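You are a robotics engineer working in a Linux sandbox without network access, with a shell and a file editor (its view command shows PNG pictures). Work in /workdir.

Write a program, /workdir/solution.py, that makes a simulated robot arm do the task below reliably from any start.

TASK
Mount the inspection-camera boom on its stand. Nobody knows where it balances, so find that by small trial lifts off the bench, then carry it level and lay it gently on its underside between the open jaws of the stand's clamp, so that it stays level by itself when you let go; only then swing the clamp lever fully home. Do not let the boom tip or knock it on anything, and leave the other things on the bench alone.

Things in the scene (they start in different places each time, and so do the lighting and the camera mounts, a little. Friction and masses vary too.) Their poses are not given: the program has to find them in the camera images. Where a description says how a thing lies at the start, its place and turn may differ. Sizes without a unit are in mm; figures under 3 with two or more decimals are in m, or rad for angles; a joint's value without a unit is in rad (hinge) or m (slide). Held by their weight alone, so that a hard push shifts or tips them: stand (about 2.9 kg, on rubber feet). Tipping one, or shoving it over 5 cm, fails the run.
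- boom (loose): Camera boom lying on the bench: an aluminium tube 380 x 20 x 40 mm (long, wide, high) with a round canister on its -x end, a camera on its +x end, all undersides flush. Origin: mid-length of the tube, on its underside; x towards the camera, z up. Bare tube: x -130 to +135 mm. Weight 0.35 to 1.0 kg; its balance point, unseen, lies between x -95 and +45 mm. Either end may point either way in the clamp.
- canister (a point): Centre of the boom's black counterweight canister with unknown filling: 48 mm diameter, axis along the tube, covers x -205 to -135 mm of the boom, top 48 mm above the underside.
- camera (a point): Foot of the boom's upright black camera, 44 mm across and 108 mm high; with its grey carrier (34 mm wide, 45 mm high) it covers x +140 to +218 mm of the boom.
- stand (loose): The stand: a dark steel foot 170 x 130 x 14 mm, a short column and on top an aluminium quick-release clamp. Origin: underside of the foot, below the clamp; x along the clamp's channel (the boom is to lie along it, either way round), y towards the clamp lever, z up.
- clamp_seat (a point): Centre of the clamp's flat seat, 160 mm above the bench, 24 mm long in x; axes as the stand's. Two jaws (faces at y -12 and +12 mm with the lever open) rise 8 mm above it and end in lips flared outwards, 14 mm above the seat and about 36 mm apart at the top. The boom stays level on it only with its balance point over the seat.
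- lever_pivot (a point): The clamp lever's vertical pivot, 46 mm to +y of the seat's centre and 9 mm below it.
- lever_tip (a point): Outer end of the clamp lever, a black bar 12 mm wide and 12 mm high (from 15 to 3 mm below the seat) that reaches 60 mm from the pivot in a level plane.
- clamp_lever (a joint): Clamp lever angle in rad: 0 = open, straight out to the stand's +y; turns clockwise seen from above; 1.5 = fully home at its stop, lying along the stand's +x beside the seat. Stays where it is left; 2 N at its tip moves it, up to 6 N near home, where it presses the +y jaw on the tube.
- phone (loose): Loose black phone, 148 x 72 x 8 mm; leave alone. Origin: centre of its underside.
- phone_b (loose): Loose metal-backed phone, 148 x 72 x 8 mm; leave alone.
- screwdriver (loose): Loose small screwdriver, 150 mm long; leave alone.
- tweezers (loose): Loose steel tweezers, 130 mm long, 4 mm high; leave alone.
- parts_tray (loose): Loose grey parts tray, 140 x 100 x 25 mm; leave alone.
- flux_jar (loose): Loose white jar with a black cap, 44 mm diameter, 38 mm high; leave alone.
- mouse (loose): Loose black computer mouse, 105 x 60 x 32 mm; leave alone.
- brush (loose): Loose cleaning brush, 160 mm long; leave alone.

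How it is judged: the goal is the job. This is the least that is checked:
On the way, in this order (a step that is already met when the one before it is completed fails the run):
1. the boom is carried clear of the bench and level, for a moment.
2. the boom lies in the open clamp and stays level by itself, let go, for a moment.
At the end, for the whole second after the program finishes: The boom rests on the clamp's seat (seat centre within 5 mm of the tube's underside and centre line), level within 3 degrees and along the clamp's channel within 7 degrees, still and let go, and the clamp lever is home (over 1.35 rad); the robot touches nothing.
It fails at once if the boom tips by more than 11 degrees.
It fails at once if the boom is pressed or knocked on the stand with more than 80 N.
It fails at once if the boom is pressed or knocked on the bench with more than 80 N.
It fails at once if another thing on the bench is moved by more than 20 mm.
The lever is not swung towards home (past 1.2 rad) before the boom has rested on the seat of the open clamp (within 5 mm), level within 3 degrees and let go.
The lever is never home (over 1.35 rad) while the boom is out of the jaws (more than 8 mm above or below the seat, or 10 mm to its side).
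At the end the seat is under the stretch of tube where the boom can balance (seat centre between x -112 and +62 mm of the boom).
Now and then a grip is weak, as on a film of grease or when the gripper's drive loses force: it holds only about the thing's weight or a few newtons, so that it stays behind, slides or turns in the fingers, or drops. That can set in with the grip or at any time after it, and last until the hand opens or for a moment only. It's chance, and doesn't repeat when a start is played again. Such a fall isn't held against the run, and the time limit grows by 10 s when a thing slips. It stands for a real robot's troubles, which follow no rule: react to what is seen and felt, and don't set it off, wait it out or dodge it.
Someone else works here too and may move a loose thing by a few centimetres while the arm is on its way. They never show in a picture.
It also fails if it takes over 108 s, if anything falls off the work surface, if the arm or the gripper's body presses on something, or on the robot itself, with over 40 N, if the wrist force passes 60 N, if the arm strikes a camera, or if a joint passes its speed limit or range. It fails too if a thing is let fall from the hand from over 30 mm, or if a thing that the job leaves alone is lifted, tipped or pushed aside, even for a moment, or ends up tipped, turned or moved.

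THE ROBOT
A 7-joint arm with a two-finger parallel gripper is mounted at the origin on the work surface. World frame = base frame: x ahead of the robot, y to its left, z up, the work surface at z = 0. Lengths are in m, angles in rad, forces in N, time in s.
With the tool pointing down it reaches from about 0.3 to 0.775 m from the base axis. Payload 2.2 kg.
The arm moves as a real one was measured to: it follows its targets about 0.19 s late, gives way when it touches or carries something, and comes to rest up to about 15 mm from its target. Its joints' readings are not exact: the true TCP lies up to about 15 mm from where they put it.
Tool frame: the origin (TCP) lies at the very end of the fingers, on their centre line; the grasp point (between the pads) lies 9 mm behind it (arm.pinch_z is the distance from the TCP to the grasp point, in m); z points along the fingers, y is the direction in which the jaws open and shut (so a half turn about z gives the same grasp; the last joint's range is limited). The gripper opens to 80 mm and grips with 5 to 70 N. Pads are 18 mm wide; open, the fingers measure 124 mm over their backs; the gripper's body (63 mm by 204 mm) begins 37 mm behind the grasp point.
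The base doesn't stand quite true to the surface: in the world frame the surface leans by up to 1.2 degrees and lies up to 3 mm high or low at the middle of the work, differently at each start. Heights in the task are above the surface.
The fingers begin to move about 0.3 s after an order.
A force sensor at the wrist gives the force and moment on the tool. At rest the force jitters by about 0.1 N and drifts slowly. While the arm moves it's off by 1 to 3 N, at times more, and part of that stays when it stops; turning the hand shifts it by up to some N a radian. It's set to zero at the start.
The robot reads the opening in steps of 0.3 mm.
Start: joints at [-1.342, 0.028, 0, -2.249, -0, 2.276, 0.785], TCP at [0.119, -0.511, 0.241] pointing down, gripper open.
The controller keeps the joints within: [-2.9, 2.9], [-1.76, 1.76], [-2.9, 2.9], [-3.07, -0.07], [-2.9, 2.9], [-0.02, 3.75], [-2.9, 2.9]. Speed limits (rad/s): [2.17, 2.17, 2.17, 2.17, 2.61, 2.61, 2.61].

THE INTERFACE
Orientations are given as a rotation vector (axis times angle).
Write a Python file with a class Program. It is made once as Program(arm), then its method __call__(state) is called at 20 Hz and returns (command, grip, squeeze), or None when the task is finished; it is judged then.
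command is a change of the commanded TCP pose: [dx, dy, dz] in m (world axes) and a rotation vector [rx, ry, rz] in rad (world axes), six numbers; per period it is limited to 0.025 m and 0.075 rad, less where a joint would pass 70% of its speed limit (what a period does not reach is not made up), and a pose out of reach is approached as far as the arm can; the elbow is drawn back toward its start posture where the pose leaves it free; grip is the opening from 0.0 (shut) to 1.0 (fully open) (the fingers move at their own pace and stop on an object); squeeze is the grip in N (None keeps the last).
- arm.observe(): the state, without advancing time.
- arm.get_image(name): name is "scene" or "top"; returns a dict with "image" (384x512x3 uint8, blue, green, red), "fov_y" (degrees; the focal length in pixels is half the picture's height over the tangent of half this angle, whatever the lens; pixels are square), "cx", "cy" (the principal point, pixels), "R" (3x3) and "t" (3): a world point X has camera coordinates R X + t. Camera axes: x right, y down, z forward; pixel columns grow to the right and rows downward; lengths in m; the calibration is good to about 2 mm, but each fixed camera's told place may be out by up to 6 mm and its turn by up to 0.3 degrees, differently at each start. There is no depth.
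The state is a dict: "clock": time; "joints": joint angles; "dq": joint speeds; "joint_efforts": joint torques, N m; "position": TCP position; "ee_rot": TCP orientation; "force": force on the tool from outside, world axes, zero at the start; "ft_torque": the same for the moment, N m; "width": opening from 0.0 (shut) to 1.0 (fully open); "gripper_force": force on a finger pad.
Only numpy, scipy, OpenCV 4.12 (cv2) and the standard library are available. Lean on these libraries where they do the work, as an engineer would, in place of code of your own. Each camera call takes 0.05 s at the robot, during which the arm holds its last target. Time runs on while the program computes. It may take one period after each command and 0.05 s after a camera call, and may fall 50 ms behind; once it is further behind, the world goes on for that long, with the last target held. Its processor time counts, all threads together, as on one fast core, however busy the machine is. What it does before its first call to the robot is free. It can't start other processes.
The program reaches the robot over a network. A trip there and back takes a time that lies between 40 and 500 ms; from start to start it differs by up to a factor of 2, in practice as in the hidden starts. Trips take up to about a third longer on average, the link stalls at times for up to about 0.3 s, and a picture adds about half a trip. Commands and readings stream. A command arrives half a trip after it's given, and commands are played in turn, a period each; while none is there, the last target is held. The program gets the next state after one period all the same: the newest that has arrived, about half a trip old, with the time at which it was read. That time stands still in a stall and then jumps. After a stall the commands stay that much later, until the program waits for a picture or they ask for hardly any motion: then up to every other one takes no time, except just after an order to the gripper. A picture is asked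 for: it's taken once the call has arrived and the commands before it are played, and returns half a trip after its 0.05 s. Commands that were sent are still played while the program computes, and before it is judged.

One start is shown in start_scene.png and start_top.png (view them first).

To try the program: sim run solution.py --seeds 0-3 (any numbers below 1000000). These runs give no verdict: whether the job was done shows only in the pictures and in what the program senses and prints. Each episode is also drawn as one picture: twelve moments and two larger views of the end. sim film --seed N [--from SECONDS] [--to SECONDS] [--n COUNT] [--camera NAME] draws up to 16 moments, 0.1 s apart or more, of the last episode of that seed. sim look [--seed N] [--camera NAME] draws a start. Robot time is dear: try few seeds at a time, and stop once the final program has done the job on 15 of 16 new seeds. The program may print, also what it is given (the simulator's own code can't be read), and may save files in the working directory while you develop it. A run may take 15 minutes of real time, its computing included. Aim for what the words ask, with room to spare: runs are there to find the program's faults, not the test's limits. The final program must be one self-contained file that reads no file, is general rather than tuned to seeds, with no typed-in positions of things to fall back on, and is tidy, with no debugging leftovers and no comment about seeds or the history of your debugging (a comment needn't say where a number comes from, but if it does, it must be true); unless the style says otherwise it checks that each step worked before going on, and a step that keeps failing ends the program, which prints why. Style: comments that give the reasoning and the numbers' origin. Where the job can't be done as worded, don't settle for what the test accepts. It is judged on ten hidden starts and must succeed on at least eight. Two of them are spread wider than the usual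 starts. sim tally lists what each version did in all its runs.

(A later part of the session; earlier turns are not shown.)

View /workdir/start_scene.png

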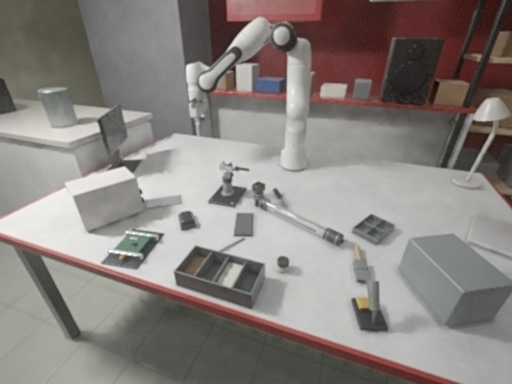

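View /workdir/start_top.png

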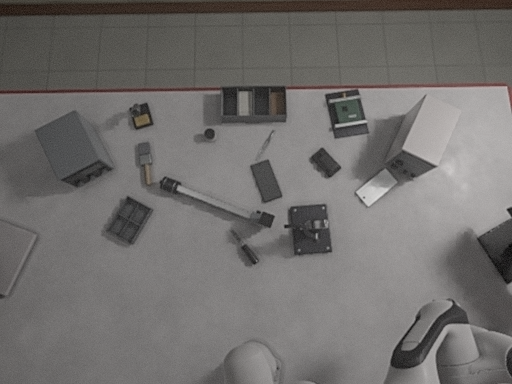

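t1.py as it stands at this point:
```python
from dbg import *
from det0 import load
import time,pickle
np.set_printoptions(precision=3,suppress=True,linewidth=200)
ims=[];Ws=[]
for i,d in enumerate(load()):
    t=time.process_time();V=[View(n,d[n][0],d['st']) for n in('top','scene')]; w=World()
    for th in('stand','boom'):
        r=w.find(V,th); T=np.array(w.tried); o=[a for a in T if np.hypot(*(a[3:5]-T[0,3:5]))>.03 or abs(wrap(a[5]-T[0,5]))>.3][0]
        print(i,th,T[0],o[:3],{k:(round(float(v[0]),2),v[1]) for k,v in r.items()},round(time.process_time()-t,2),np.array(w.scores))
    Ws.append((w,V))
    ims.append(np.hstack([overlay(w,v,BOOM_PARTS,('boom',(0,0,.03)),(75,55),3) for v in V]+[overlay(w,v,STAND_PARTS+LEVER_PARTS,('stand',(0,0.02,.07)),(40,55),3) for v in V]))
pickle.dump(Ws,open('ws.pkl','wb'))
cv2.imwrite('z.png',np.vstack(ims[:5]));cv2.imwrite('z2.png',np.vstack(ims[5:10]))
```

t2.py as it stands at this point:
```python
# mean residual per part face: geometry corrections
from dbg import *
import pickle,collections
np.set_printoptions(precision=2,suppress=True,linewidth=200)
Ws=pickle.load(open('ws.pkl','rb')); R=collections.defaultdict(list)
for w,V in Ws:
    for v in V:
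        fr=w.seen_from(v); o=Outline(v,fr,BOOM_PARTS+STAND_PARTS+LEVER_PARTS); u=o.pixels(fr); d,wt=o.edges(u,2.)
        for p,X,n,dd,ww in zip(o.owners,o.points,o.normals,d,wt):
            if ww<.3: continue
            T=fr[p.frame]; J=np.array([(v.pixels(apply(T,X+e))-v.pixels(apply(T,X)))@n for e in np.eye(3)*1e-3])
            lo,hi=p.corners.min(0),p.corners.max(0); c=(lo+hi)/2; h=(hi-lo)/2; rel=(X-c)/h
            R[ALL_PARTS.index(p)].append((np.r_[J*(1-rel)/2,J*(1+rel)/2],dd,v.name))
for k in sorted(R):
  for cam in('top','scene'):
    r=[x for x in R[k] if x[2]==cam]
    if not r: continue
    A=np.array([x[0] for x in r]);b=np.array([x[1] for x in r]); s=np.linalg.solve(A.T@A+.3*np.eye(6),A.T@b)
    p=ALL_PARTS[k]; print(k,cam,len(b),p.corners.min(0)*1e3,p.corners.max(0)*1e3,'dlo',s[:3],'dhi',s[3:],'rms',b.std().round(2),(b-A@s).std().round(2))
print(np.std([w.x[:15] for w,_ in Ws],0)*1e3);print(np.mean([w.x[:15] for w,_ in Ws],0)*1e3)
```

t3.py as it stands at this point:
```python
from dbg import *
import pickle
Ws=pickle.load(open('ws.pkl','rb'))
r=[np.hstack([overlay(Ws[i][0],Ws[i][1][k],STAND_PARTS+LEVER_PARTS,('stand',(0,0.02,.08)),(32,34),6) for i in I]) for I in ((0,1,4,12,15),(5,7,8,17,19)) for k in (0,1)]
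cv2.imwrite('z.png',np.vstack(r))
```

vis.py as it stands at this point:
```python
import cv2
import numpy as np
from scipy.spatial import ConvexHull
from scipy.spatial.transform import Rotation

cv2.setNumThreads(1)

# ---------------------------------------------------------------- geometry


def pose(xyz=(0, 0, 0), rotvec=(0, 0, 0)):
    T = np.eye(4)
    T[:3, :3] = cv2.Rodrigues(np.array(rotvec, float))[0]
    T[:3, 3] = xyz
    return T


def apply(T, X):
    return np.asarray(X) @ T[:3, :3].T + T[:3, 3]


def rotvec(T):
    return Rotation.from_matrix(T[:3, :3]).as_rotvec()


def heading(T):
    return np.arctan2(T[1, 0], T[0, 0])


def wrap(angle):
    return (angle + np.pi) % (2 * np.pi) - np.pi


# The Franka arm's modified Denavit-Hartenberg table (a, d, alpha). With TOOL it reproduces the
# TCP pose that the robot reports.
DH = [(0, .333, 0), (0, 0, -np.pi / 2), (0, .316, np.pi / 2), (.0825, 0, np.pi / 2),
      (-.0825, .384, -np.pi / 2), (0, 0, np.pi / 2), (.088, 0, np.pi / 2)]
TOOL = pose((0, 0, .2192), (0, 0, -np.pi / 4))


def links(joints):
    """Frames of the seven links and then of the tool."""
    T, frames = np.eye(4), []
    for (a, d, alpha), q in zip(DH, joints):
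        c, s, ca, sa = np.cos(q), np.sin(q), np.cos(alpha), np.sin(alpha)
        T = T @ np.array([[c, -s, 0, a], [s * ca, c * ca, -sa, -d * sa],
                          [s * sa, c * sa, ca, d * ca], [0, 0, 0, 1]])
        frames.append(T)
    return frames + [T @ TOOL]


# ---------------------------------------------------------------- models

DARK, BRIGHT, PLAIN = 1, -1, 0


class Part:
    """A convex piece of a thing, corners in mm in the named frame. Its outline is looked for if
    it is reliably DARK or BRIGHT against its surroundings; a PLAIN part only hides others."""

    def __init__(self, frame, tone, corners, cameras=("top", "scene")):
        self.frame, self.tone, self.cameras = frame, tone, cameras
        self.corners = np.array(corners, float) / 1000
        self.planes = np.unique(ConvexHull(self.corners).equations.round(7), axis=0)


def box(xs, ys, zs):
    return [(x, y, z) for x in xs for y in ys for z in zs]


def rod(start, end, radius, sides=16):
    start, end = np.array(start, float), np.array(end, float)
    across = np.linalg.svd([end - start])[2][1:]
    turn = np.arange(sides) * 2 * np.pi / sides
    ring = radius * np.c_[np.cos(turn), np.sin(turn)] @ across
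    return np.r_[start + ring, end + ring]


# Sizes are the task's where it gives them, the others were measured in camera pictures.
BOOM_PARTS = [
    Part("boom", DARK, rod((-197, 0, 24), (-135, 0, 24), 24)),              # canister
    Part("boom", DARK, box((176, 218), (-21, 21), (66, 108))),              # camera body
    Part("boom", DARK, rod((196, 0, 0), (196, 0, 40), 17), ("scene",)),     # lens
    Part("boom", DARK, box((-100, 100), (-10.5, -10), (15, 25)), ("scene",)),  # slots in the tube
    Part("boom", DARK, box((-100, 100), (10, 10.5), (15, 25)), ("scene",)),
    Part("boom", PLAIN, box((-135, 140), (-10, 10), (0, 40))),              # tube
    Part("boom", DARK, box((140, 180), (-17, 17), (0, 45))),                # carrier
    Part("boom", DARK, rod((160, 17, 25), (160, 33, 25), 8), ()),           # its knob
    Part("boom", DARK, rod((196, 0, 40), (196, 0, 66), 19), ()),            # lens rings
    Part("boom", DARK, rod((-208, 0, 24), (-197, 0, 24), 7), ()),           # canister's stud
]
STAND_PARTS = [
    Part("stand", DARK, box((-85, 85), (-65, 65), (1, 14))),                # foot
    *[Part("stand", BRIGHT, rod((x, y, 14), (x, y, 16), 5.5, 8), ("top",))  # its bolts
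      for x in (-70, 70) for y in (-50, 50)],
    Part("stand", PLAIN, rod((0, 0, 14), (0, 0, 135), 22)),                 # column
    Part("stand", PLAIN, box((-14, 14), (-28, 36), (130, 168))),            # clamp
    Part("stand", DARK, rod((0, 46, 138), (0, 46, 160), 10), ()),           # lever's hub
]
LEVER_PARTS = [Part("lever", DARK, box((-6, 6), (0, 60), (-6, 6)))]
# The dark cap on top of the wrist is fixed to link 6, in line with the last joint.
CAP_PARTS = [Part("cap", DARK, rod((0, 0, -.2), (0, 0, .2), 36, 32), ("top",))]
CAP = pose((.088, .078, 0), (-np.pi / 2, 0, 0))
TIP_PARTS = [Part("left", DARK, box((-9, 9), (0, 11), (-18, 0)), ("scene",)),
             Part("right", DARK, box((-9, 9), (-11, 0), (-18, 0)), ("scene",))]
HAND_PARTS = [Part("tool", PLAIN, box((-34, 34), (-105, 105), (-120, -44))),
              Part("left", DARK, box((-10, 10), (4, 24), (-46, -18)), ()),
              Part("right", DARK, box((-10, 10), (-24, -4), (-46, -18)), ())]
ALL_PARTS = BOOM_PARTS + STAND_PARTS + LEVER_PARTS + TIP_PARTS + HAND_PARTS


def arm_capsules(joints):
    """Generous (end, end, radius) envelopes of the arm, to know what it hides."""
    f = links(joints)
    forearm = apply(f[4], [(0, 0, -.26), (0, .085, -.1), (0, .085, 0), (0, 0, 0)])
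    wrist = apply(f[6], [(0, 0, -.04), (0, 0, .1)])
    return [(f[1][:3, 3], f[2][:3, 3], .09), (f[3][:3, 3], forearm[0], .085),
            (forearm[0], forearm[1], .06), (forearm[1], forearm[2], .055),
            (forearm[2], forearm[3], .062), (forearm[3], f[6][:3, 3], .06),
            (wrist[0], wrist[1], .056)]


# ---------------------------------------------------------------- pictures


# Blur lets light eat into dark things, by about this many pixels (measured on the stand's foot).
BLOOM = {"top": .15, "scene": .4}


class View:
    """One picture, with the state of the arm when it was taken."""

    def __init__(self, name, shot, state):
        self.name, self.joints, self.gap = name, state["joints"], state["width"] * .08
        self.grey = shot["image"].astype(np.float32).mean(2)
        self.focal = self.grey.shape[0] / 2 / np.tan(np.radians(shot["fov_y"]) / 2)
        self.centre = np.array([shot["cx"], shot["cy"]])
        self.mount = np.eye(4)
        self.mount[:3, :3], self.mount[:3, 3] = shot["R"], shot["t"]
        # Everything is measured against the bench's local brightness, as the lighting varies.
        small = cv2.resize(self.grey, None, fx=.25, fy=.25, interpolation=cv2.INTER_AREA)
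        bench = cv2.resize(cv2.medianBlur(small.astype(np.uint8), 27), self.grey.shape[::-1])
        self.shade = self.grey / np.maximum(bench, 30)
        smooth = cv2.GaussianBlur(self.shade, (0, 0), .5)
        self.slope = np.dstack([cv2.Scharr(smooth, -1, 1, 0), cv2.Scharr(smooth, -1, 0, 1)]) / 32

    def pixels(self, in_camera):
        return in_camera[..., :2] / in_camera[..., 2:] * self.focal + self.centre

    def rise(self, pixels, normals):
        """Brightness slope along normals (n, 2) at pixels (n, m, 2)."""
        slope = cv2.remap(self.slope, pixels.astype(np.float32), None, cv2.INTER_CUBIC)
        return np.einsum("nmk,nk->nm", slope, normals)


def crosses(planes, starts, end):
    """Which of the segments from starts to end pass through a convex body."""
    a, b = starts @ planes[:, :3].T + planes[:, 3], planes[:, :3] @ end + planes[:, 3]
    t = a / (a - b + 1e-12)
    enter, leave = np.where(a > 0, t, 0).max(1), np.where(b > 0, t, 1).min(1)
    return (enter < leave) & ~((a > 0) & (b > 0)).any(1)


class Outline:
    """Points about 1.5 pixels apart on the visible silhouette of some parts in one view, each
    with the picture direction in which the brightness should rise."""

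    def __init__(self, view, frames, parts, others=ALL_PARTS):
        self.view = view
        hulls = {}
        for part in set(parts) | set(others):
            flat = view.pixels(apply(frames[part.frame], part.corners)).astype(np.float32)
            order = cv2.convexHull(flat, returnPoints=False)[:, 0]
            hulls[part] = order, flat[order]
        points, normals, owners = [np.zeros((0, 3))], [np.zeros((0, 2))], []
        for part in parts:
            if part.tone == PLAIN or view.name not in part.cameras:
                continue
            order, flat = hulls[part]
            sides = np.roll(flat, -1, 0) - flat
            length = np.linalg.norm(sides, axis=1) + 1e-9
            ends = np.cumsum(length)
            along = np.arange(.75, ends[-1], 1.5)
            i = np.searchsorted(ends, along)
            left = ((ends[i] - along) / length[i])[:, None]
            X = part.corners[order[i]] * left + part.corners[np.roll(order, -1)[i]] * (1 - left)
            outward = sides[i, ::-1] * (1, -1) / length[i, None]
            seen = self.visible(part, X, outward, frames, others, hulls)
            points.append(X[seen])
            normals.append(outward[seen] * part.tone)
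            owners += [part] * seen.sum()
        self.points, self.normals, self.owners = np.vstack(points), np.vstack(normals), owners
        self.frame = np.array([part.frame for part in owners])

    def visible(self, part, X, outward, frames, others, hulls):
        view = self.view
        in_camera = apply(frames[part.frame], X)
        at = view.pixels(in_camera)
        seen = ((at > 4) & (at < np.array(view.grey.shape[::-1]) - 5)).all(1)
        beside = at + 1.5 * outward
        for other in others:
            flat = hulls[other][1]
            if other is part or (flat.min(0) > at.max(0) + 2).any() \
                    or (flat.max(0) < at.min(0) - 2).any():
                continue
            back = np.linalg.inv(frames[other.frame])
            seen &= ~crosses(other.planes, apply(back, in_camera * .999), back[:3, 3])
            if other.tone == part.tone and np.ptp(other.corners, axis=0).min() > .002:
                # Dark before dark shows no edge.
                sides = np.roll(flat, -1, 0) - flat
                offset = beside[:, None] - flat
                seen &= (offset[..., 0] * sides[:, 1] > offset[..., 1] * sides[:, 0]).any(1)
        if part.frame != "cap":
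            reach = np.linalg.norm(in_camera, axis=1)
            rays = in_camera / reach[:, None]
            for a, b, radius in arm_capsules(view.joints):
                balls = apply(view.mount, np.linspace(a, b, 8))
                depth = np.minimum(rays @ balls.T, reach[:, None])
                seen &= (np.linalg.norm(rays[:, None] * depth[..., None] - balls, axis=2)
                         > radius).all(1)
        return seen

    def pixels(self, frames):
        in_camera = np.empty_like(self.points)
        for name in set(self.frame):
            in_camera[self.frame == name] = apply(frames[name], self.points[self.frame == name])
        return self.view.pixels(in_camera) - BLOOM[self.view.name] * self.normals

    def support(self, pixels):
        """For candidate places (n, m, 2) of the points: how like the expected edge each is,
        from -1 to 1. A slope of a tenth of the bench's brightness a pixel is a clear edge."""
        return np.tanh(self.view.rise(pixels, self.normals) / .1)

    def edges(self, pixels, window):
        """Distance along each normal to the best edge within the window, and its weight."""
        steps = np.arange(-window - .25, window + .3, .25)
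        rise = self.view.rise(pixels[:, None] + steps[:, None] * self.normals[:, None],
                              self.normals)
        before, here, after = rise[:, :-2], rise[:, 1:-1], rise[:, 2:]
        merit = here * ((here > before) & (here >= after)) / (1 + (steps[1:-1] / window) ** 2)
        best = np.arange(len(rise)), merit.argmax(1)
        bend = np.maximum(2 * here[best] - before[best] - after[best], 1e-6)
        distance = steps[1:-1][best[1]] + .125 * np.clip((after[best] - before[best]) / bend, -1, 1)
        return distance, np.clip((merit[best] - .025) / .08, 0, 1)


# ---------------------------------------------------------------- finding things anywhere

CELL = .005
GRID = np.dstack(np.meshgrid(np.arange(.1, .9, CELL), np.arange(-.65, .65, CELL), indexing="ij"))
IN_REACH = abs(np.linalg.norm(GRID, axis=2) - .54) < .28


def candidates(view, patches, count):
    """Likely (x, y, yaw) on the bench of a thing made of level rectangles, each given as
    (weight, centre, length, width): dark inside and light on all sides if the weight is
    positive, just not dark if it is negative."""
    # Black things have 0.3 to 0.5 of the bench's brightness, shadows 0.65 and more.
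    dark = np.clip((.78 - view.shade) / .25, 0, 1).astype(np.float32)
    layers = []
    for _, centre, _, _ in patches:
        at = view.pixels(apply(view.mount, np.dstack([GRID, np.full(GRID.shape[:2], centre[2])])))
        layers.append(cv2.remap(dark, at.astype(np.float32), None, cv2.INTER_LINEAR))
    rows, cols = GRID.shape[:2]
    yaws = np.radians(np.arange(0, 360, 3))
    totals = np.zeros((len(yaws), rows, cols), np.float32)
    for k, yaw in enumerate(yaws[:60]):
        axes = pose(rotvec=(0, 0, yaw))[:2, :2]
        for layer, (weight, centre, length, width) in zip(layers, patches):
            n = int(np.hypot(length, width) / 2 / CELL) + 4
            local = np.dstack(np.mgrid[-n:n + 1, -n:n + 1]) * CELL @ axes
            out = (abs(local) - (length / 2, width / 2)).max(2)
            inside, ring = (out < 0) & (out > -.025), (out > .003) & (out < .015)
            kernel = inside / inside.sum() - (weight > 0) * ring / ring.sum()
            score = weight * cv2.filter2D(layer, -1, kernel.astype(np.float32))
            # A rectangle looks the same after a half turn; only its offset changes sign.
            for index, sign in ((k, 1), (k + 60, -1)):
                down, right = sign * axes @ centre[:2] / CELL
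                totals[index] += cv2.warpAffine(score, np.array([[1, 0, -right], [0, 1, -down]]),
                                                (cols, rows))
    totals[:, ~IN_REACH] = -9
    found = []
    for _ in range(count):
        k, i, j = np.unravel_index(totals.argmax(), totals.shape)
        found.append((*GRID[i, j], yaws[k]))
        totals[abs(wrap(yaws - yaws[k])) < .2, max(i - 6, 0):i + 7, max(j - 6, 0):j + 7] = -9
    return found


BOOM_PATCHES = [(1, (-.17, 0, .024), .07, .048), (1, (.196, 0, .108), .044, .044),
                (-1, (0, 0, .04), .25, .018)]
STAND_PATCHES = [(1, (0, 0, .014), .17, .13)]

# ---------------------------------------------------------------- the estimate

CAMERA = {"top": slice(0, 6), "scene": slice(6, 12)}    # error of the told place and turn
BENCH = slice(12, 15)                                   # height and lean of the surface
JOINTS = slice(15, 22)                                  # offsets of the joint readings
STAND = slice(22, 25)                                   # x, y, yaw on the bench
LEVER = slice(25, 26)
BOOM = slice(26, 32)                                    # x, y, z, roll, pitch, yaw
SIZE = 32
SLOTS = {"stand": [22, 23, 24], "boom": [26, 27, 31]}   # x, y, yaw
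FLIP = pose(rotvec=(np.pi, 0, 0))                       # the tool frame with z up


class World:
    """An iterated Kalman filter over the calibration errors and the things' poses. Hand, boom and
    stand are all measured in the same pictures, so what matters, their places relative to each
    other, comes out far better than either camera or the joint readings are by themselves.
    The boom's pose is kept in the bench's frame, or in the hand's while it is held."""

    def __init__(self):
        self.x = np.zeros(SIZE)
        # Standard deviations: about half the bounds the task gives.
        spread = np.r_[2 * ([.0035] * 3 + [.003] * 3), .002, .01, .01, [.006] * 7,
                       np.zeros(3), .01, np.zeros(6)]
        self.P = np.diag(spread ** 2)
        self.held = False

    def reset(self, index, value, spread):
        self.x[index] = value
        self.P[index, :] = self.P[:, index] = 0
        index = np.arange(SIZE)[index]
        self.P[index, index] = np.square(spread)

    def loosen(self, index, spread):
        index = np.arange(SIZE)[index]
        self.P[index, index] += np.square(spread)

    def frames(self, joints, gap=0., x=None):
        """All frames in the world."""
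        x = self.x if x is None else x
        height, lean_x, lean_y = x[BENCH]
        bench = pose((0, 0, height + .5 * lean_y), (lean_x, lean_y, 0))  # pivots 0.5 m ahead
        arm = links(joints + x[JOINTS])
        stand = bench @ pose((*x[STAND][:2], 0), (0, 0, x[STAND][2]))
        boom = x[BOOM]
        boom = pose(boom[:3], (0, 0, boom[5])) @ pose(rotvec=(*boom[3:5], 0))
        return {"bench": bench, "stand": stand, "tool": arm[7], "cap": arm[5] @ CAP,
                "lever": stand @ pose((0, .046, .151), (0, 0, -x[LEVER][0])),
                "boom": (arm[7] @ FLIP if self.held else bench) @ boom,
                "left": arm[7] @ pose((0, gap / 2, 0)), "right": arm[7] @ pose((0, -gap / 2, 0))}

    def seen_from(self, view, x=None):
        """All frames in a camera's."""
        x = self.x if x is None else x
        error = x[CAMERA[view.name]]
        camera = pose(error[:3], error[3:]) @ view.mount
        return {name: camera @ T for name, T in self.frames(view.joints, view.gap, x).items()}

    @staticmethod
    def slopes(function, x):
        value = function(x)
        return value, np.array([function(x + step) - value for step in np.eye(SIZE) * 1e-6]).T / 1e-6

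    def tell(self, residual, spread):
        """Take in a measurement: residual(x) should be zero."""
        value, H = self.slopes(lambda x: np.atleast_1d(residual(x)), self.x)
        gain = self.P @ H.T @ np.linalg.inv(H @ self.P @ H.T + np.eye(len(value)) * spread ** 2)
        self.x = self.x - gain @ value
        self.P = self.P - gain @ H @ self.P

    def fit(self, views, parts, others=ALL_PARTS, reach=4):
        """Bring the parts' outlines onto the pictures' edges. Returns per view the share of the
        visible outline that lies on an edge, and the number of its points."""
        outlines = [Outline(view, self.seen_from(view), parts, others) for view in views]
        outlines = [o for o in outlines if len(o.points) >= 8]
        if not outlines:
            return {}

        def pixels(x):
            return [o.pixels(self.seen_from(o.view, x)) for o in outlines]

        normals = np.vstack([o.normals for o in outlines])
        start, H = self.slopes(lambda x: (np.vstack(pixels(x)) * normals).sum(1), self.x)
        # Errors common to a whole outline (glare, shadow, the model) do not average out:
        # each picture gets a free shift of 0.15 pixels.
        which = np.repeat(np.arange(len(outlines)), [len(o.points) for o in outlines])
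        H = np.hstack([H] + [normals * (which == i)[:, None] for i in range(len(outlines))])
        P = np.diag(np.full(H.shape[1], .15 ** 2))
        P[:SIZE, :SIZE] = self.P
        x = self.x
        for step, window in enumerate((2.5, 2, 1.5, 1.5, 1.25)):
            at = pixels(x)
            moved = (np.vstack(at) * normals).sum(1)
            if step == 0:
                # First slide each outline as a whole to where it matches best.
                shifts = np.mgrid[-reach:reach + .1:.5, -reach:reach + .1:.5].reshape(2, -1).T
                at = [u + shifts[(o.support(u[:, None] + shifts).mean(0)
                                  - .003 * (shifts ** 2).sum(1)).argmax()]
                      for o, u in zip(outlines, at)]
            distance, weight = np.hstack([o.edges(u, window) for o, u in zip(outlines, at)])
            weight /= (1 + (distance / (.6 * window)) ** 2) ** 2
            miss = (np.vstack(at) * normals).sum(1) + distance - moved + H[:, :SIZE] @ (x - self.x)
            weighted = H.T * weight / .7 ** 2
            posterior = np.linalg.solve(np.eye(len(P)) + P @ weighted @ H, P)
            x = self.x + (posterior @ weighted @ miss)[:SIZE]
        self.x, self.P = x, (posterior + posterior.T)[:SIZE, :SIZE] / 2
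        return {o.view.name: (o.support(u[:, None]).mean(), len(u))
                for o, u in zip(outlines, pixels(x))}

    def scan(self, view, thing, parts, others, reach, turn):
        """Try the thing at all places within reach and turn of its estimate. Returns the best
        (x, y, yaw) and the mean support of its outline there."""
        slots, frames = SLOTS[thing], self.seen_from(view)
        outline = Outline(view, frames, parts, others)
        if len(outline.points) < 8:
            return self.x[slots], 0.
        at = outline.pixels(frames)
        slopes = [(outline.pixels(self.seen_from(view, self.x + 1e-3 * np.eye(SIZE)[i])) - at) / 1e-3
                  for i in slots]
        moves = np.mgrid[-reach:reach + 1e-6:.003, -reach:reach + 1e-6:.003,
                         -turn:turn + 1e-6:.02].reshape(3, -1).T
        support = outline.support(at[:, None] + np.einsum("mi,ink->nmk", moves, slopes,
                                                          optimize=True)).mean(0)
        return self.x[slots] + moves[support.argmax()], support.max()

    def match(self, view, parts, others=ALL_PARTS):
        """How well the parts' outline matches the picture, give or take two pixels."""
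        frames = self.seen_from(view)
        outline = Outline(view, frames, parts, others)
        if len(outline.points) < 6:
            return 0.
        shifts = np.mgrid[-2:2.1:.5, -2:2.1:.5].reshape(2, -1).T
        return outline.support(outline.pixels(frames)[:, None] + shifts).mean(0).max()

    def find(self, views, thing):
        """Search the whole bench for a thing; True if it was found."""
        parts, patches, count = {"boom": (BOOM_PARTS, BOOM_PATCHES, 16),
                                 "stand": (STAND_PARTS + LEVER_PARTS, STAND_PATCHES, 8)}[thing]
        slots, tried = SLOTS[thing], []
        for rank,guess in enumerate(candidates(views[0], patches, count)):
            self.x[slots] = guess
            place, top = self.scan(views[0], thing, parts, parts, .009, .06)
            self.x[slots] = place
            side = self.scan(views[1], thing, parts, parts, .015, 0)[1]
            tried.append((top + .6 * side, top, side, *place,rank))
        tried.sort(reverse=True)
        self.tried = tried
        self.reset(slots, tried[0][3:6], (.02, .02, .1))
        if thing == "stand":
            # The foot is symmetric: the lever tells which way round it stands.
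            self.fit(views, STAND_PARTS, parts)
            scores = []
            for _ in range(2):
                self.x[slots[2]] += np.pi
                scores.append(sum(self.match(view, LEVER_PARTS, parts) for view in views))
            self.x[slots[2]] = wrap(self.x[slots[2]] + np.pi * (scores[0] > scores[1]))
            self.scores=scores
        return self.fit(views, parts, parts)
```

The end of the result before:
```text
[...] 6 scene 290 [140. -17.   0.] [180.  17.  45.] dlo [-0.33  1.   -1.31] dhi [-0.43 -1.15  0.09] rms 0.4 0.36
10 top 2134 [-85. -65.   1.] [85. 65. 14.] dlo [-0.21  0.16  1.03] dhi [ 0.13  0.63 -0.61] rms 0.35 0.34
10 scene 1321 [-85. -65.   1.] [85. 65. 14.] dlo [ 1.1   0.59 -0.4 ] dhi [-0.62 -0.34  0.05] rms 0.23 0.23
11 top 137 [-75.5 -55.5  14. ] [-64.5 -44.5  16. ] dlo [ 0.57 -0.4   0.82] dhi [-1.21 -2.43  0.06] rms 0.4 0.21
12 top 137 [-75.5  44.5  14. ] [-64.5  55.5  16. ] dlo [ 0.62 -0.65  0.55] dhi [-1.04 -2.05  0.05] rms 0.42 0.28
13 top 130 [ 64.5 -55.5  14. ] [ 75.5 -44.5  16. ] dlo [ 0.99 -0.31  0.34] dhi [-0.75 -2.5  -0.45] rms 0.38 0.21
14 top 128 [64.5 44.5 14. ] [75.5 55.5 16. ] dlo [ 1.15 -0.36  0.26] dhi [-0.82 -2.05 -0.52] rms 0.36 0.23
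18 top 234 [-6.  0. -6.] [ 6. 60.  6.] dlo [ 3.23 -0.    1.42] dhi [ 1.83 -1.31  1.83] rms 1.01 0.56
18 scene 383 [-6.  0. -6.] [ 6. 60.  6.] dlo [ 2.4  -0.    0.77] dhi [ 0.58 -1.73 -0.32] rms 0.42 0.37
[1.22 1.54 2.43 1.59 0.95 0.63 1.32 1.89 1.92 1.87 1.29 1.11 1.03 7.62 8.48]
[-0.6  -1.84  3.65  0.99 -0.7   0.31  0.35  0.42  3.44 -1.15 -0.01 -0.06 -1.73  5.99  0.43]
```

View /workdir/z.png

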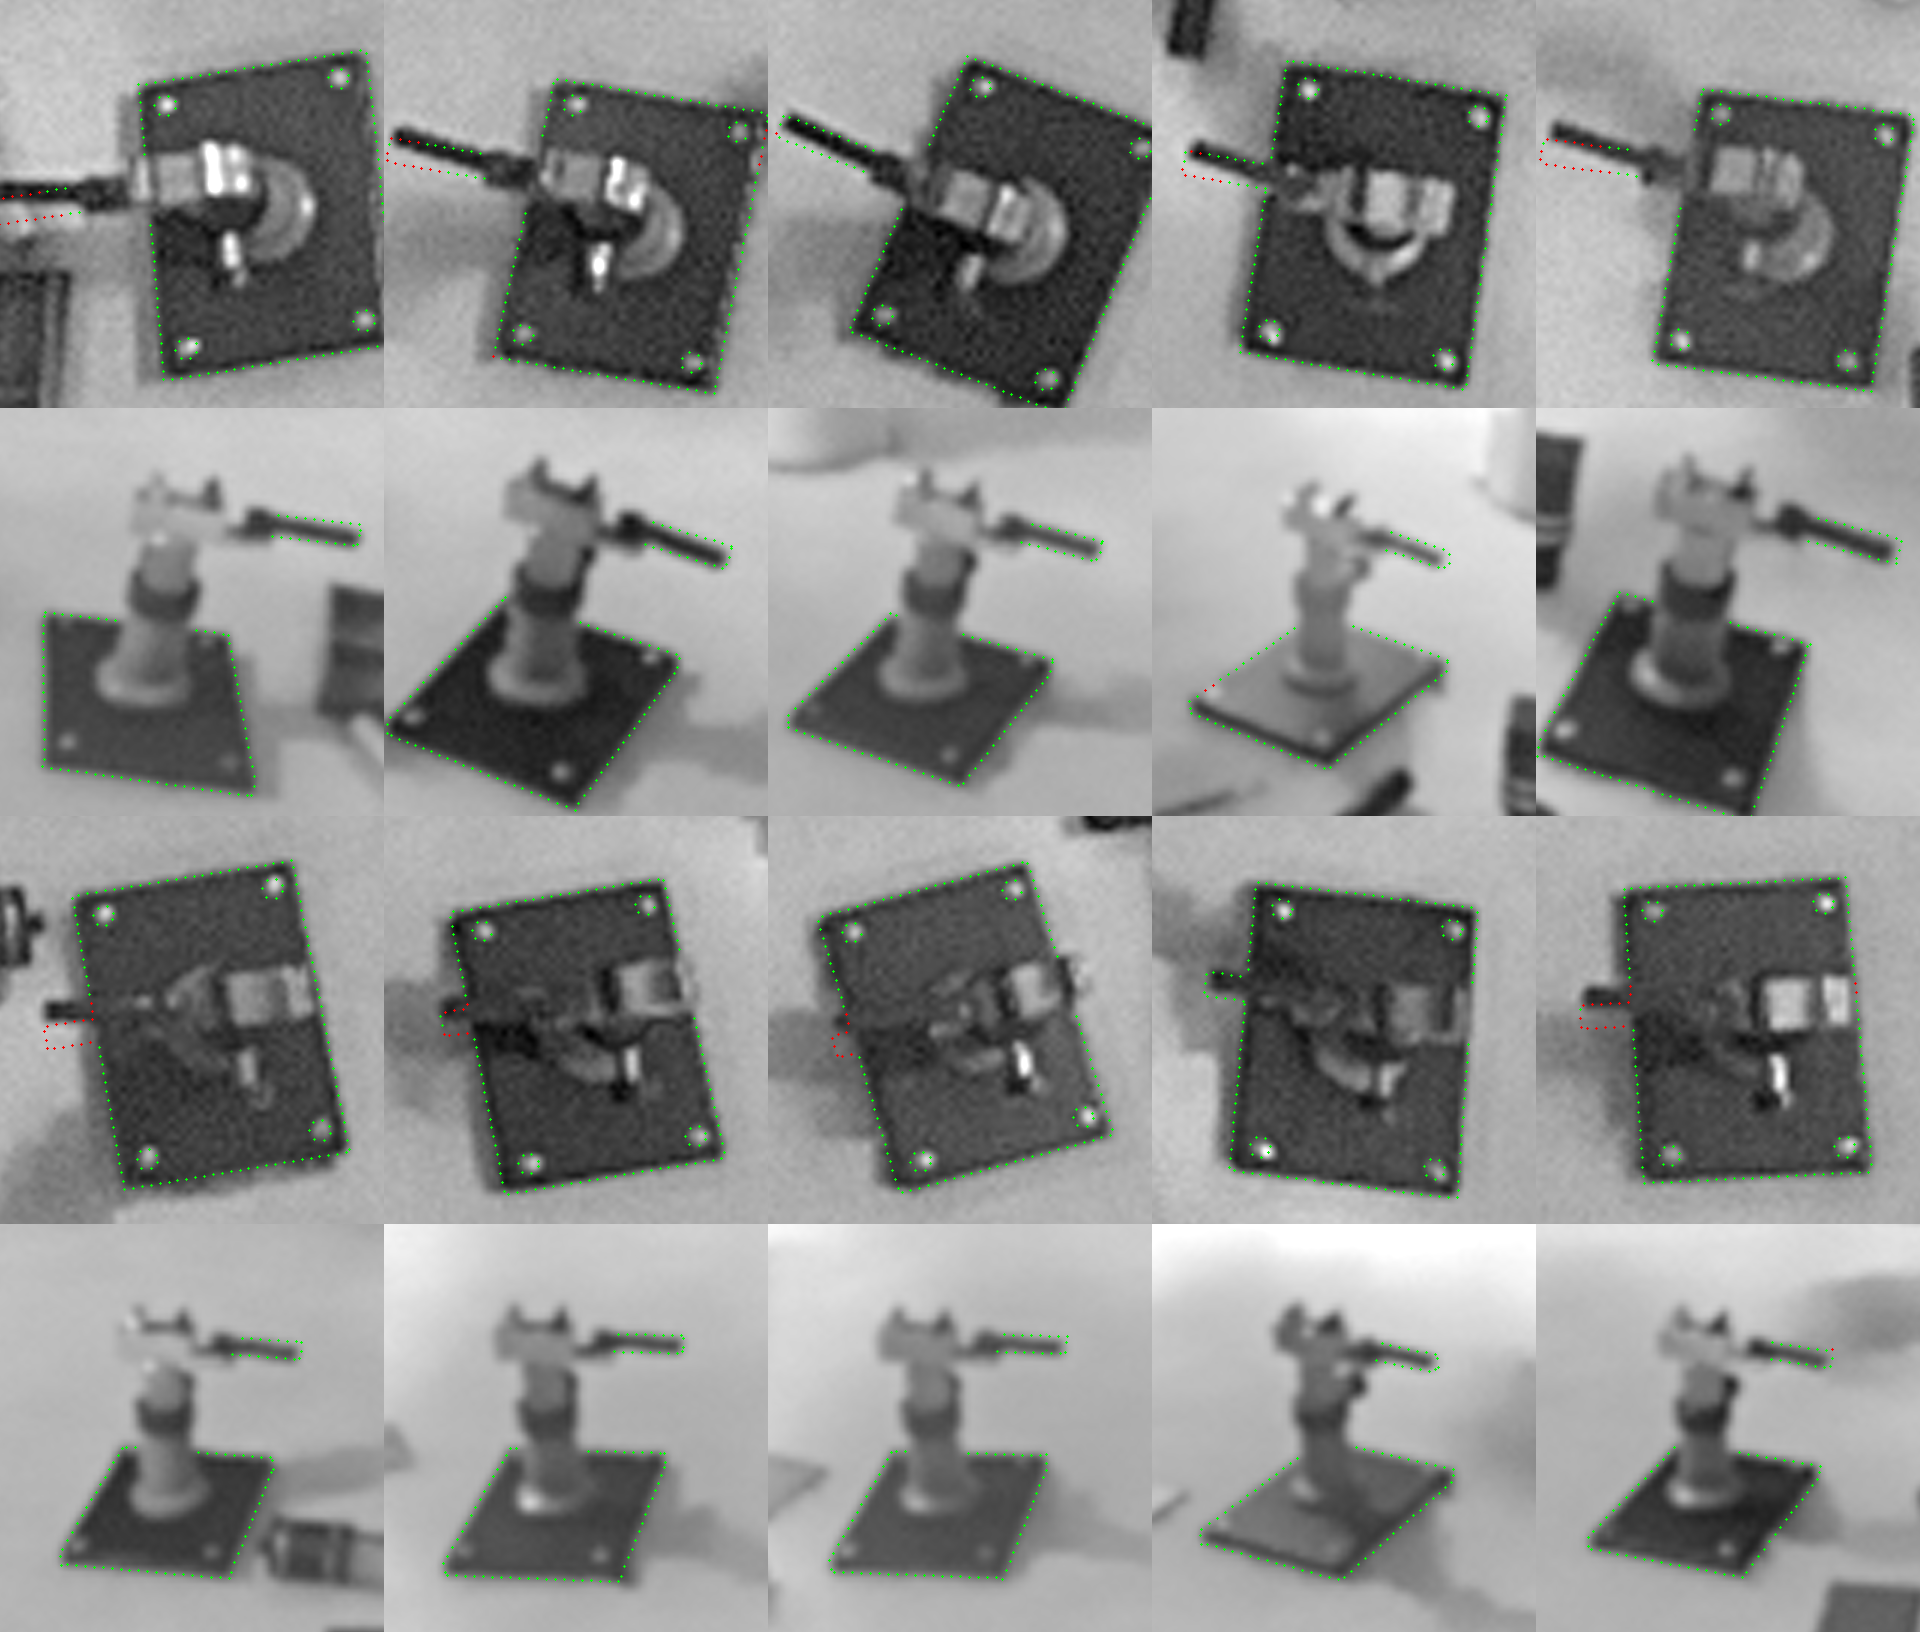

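```bash
cd /workdir; python3 - <<'E'
s=open('vis.py').read()
a=s.index('            scores = []\n'); b=s.index('        return self.fit(views, parts, parts)')
s=s[:a]+'''            scores = []
            for _ in range(2):
                self.x[slots[2]] += np.pi
                scores.append(self.swing(views, np.arange(0, .5, .08), parts))
            self.x[slots[2]] = wrap(self.x[slots[2]] + np.pi * (scores[0] > scores[1]))
            self.reset(LEVER, max(scores)[1], .1)
            self.scores=scores
'''+s[b:]
s=s.replace('''    def find(self''','''    def swing(self, views, angles, others=ALL_PARTS):
        """The best match of the lever among some angles: (score, angle)."""
        kept, scores = self.x[LEVER][0], []
        for self.x[LEVER] in angles:
            scores.append(sum(self.match(view, LEVER_PARTS, others) for view in views))
        self.x[LEVER] = kept
        return max(zip(scores, angles))

    def find(self''')
s=s.replace("np.mgrid[-2:2.1:.5, -2:2.1:.5]","np.mgrid[-1:1.1:.5, -1:1.1:.5]").replace("give or take two pixels","give or take a pixel")
s=s.replace('''    Part("stand", PLAIN, rod((0, 0, 14), (0, 0, 135), 22)),                 # column
''','''    Part("stand", PLAIN, rod((0, 0, 14), (0, 0, 135), 19)),                 # column
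    Part("stand", DARK, rod((0, 0, 80), (0, 0, 96), 23), ("scene",)),       # its collar
''').replace('rod((0, 46, 138), (0, 46, 160), 10), ())','rod((0, 46, 143), (0, 46, 158), 10), ("scene",))')
s=s.replace('rod((-197, 0, 24), (-135, 0, 24), 24)','rod((-195, 0, 24), (-135, 0, 24), 24)').replace('(-197, 0, 24), 7','(-195, 0, 24), 7').replace('box((176, 218), (-21, 21), (66, 108))','box((177, 217), (-20, 20), (68, 108))')
s=s.replace('(15, 25)','(16, 24)').replace('16), 5.5, 8','16), 4.5, 8').replace('"scene": .4}','"scene": .5}').replace('box((-6, 6), (0, 60), (-6, 6))','box((-5.5, 5.5), (0, 59), (-5.5, 5.5))')
open('vis.py','w').write(s)
E
export OMP_NUM_THREADS=1 OPENBLAS_NUM_THREADS=1; python3 t1.py | grep stand | cut -c70-; python3 t2.py; python3 t3.py
```

View /workdir/z.png

```text
3] {'top': (0.94, 159), 'scene': (0.95, 113)} 0.32 [[1.958 0.16 ]
6] {'top': (0.93, 149), 'scene': (0.97, 120)} 0.35 [[0.411 0.48 ]
68 0.758] {'top': (0.96, 145), 'scene': (0.95, 101)} 0.36 [[0.064 0.4  ]
23 0.469] {'top': (0.98, 153), 'scene': (0.69, 99)} 0.36 [[0.047 0.   ]
1] {'top': (0.97, 157), 'scene': (0.95, 110)} 0.36 [[0.363 0.48 ]
37 0.713] {'top': (0.91, 148), 'scene': (0.94, 95)} 0.36 [[0.037 0.   ]
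83 0.691] {'top': (0.97, 141), 'scene': (0.81, 108)} 0.34 [[0.024 0.48 ]
93 0.721] {'top': (0.95, 132), 'scene': (0.93, 103)} 0.33 [[0.081 0.4  ]
57 0.695] {'top': (0.92, 131), 'scene': (0.91, 100)} 0.34 [[0.099 0.48 ]
1] {'top': (0.95, 151), 'scene': (0.95, 118)} 0.34 [[0.14  0.48 ]
854 0.718] {'top': (0.97, 127), 'scene': (0.95, 109)} 0.34 [[0.774 0.   ]
32] {'top': (0.97, 146), 'scene': (0.97, 122)} 0.32 [[0.355 0.48 ]
805 0.679] {'top': (0.98, 157), 'scene': (0.88, 98)} 0.32 [[0.055 0.4  ]
799 0.693] {'top': (0.96, 152), 'scene': (0.85, 99)} 0.36 [[0.382 0.4  ]
98] {'top': (0.99, 153), 'scene': (0.93, 118)} 0.35 [[0.545 0.48 ]
11] {'top': (0.98, 147), 'scene': (0.97, 126)} 0.35 [[0.517 0.48 ]
808 0.642] {'top': (0.97, 134), 'scene': (0.86, 102)} 0.35 [[0.026 0.16 ]
79  0.716] {'top': (0.96, 145), 'scene': (0.89, 101)} 0.31 [[0.032 0.48 ]
99] {'top': (0.96, 161), 'scene': (0.98, 107)} 0.32 [[0.439 0.32 ]
761 0.729] {'top': (0.91, 149), 'scene': (0.96, 96)} 0.32 [[0.05  0.   ]
0 top 729 [-195.  -24.    0.] [-135.   24.   48.] dlo [0.56 0.56 1.24] dhi [-0.82 -0.85  1.86] rms 0.32 0.3
0 scene 533 [-195.  -24.    0.] [-135.   24.   48.] dlo [ 0.13 -0.32 -2.25] dhi [ 1.01 -0.    0.68] rms 0.33 0.3
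1 top 556 [177. -20.  68.] [217.  20. 108.] dlo [ 0.07 -0.03  3.48] dhi [0.05 0.35 0.44] rms 0.41 0.38
1 scene 458 [177. -20.  68.] [217.  20. 108.] dlo [-0.93  0.21  2.47] dhi [-0.03 -0.25  0.34] rms 0.56 0.52
2 scene 215 [179. -17.   0.] [213.  17.  40.] dlo [-0.69 -1.42  0.82] dhi [0.7  0.36 0.  ] rms 0.38 0.35
3 scene 342 [-100.   -10.5   16. ] [100. -10.  24.] dlo [-0.4   4.05  1.07] dhi [0.6  1.21 2.33] rms 0.59 0.27
4 scene 187 [-100.   10.   16.] [100.   10.5  24. ] dlo [ 0.11 -3.83 -0.43] dhi [0.23 0.38 1.08] rms 0.43 0.41
6 top 239 [140. -17.   0.] [180.  17.  45.] dlo [-0.13  0.36 -1.1 ] dhi [-0.72  1.08  0.71] rms 0.68 0.65
6 scene 299 [140. -17.   0.] [180.  17.  45.] dlo [-0.38  0.99 -1.78] dhi [-0.16 -1.06  0.16] rms 0.46 0.42
10 top 2145 [-85. -65.   1.] [85. 65. 14.] dlo [-0.19  0.31  1.22] dhi [-0.23  0.43  0.02] rms 0.36 0.35
10 scene 1330 [-85. -65.   1.] [85. 65. 14.] dlo [ 1.38  0.44 -0.67] dhi [-0.47 -0.4   0.34] rms 0.25 0.23
11 top 110 [-74.5 -54.5  14. ] [-65.5 -45.5  16. ] dlo [-0.13 -1.09  0.42] dhi [-0.33 -1.34  0.24] rms 0.36 0.23
12 top 106 [-74.5  45.5  14. ] [-65.5  54.5  16. ] dlo [-0.01 -1.58  0.11] dhi [-0.13 -1.06  0.09] rms 0.4 0.27
13 top 102 [ 65.5 -54.5  14. ] [ 74.5 -45.5  16. ] dlo [ 0.14 -1.16 -0.01] dhi [-0.11 -1.48 -0.17] rms 0.36 0.21
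14 top 102 [65.5 45.5 14. ] [74.5 54.5 16. ] dlo [ 0.18 -1.26 -0.  ] dhi [-0.13 -1.19 -0.15] rms 0.35 0.23
16 scene 199 [-23. -23.  80.] [23. 23. 96.] dlo [ 0.12 -0.74  0.6 ] dhi [-1.03 -0.25  1.34] rms 0.38 0.33
18 scene 182 [-10.  36. 143.] [ 10.  56. 158.] dlo [-0.14  0.84 -1.2 ] dhi [-0.17  0.33 -1.84] rms 0.58 0.49
19 top 338 [-5.5  0.  -5.5] [ 5.5 59.   5.5] dlo [ 0.78 -0.    0.48] dhi [-0.2  -0.14 -0.26] rms 0.21 0.18
19 scene 377 [-5.5  0.  -5.5] [ 5.5 59.   5.5] dlo [-0.41 -0.    0.85] dhi [ 0.55 -0.5   0.69] rms 0.34 0.3
[1.22 1.57 2.42 1.32 0.82 0.68 1.33 2.08 1.86 1.71 1.24 0.87 1.11 8.02 8.83]
[-0.22 -0.98  1.96 -0.02 -0.26  0.42  0.26 -0.1   1.6  -0.93 -0.17 -0.19 -0.8   5.92  0.03]
```

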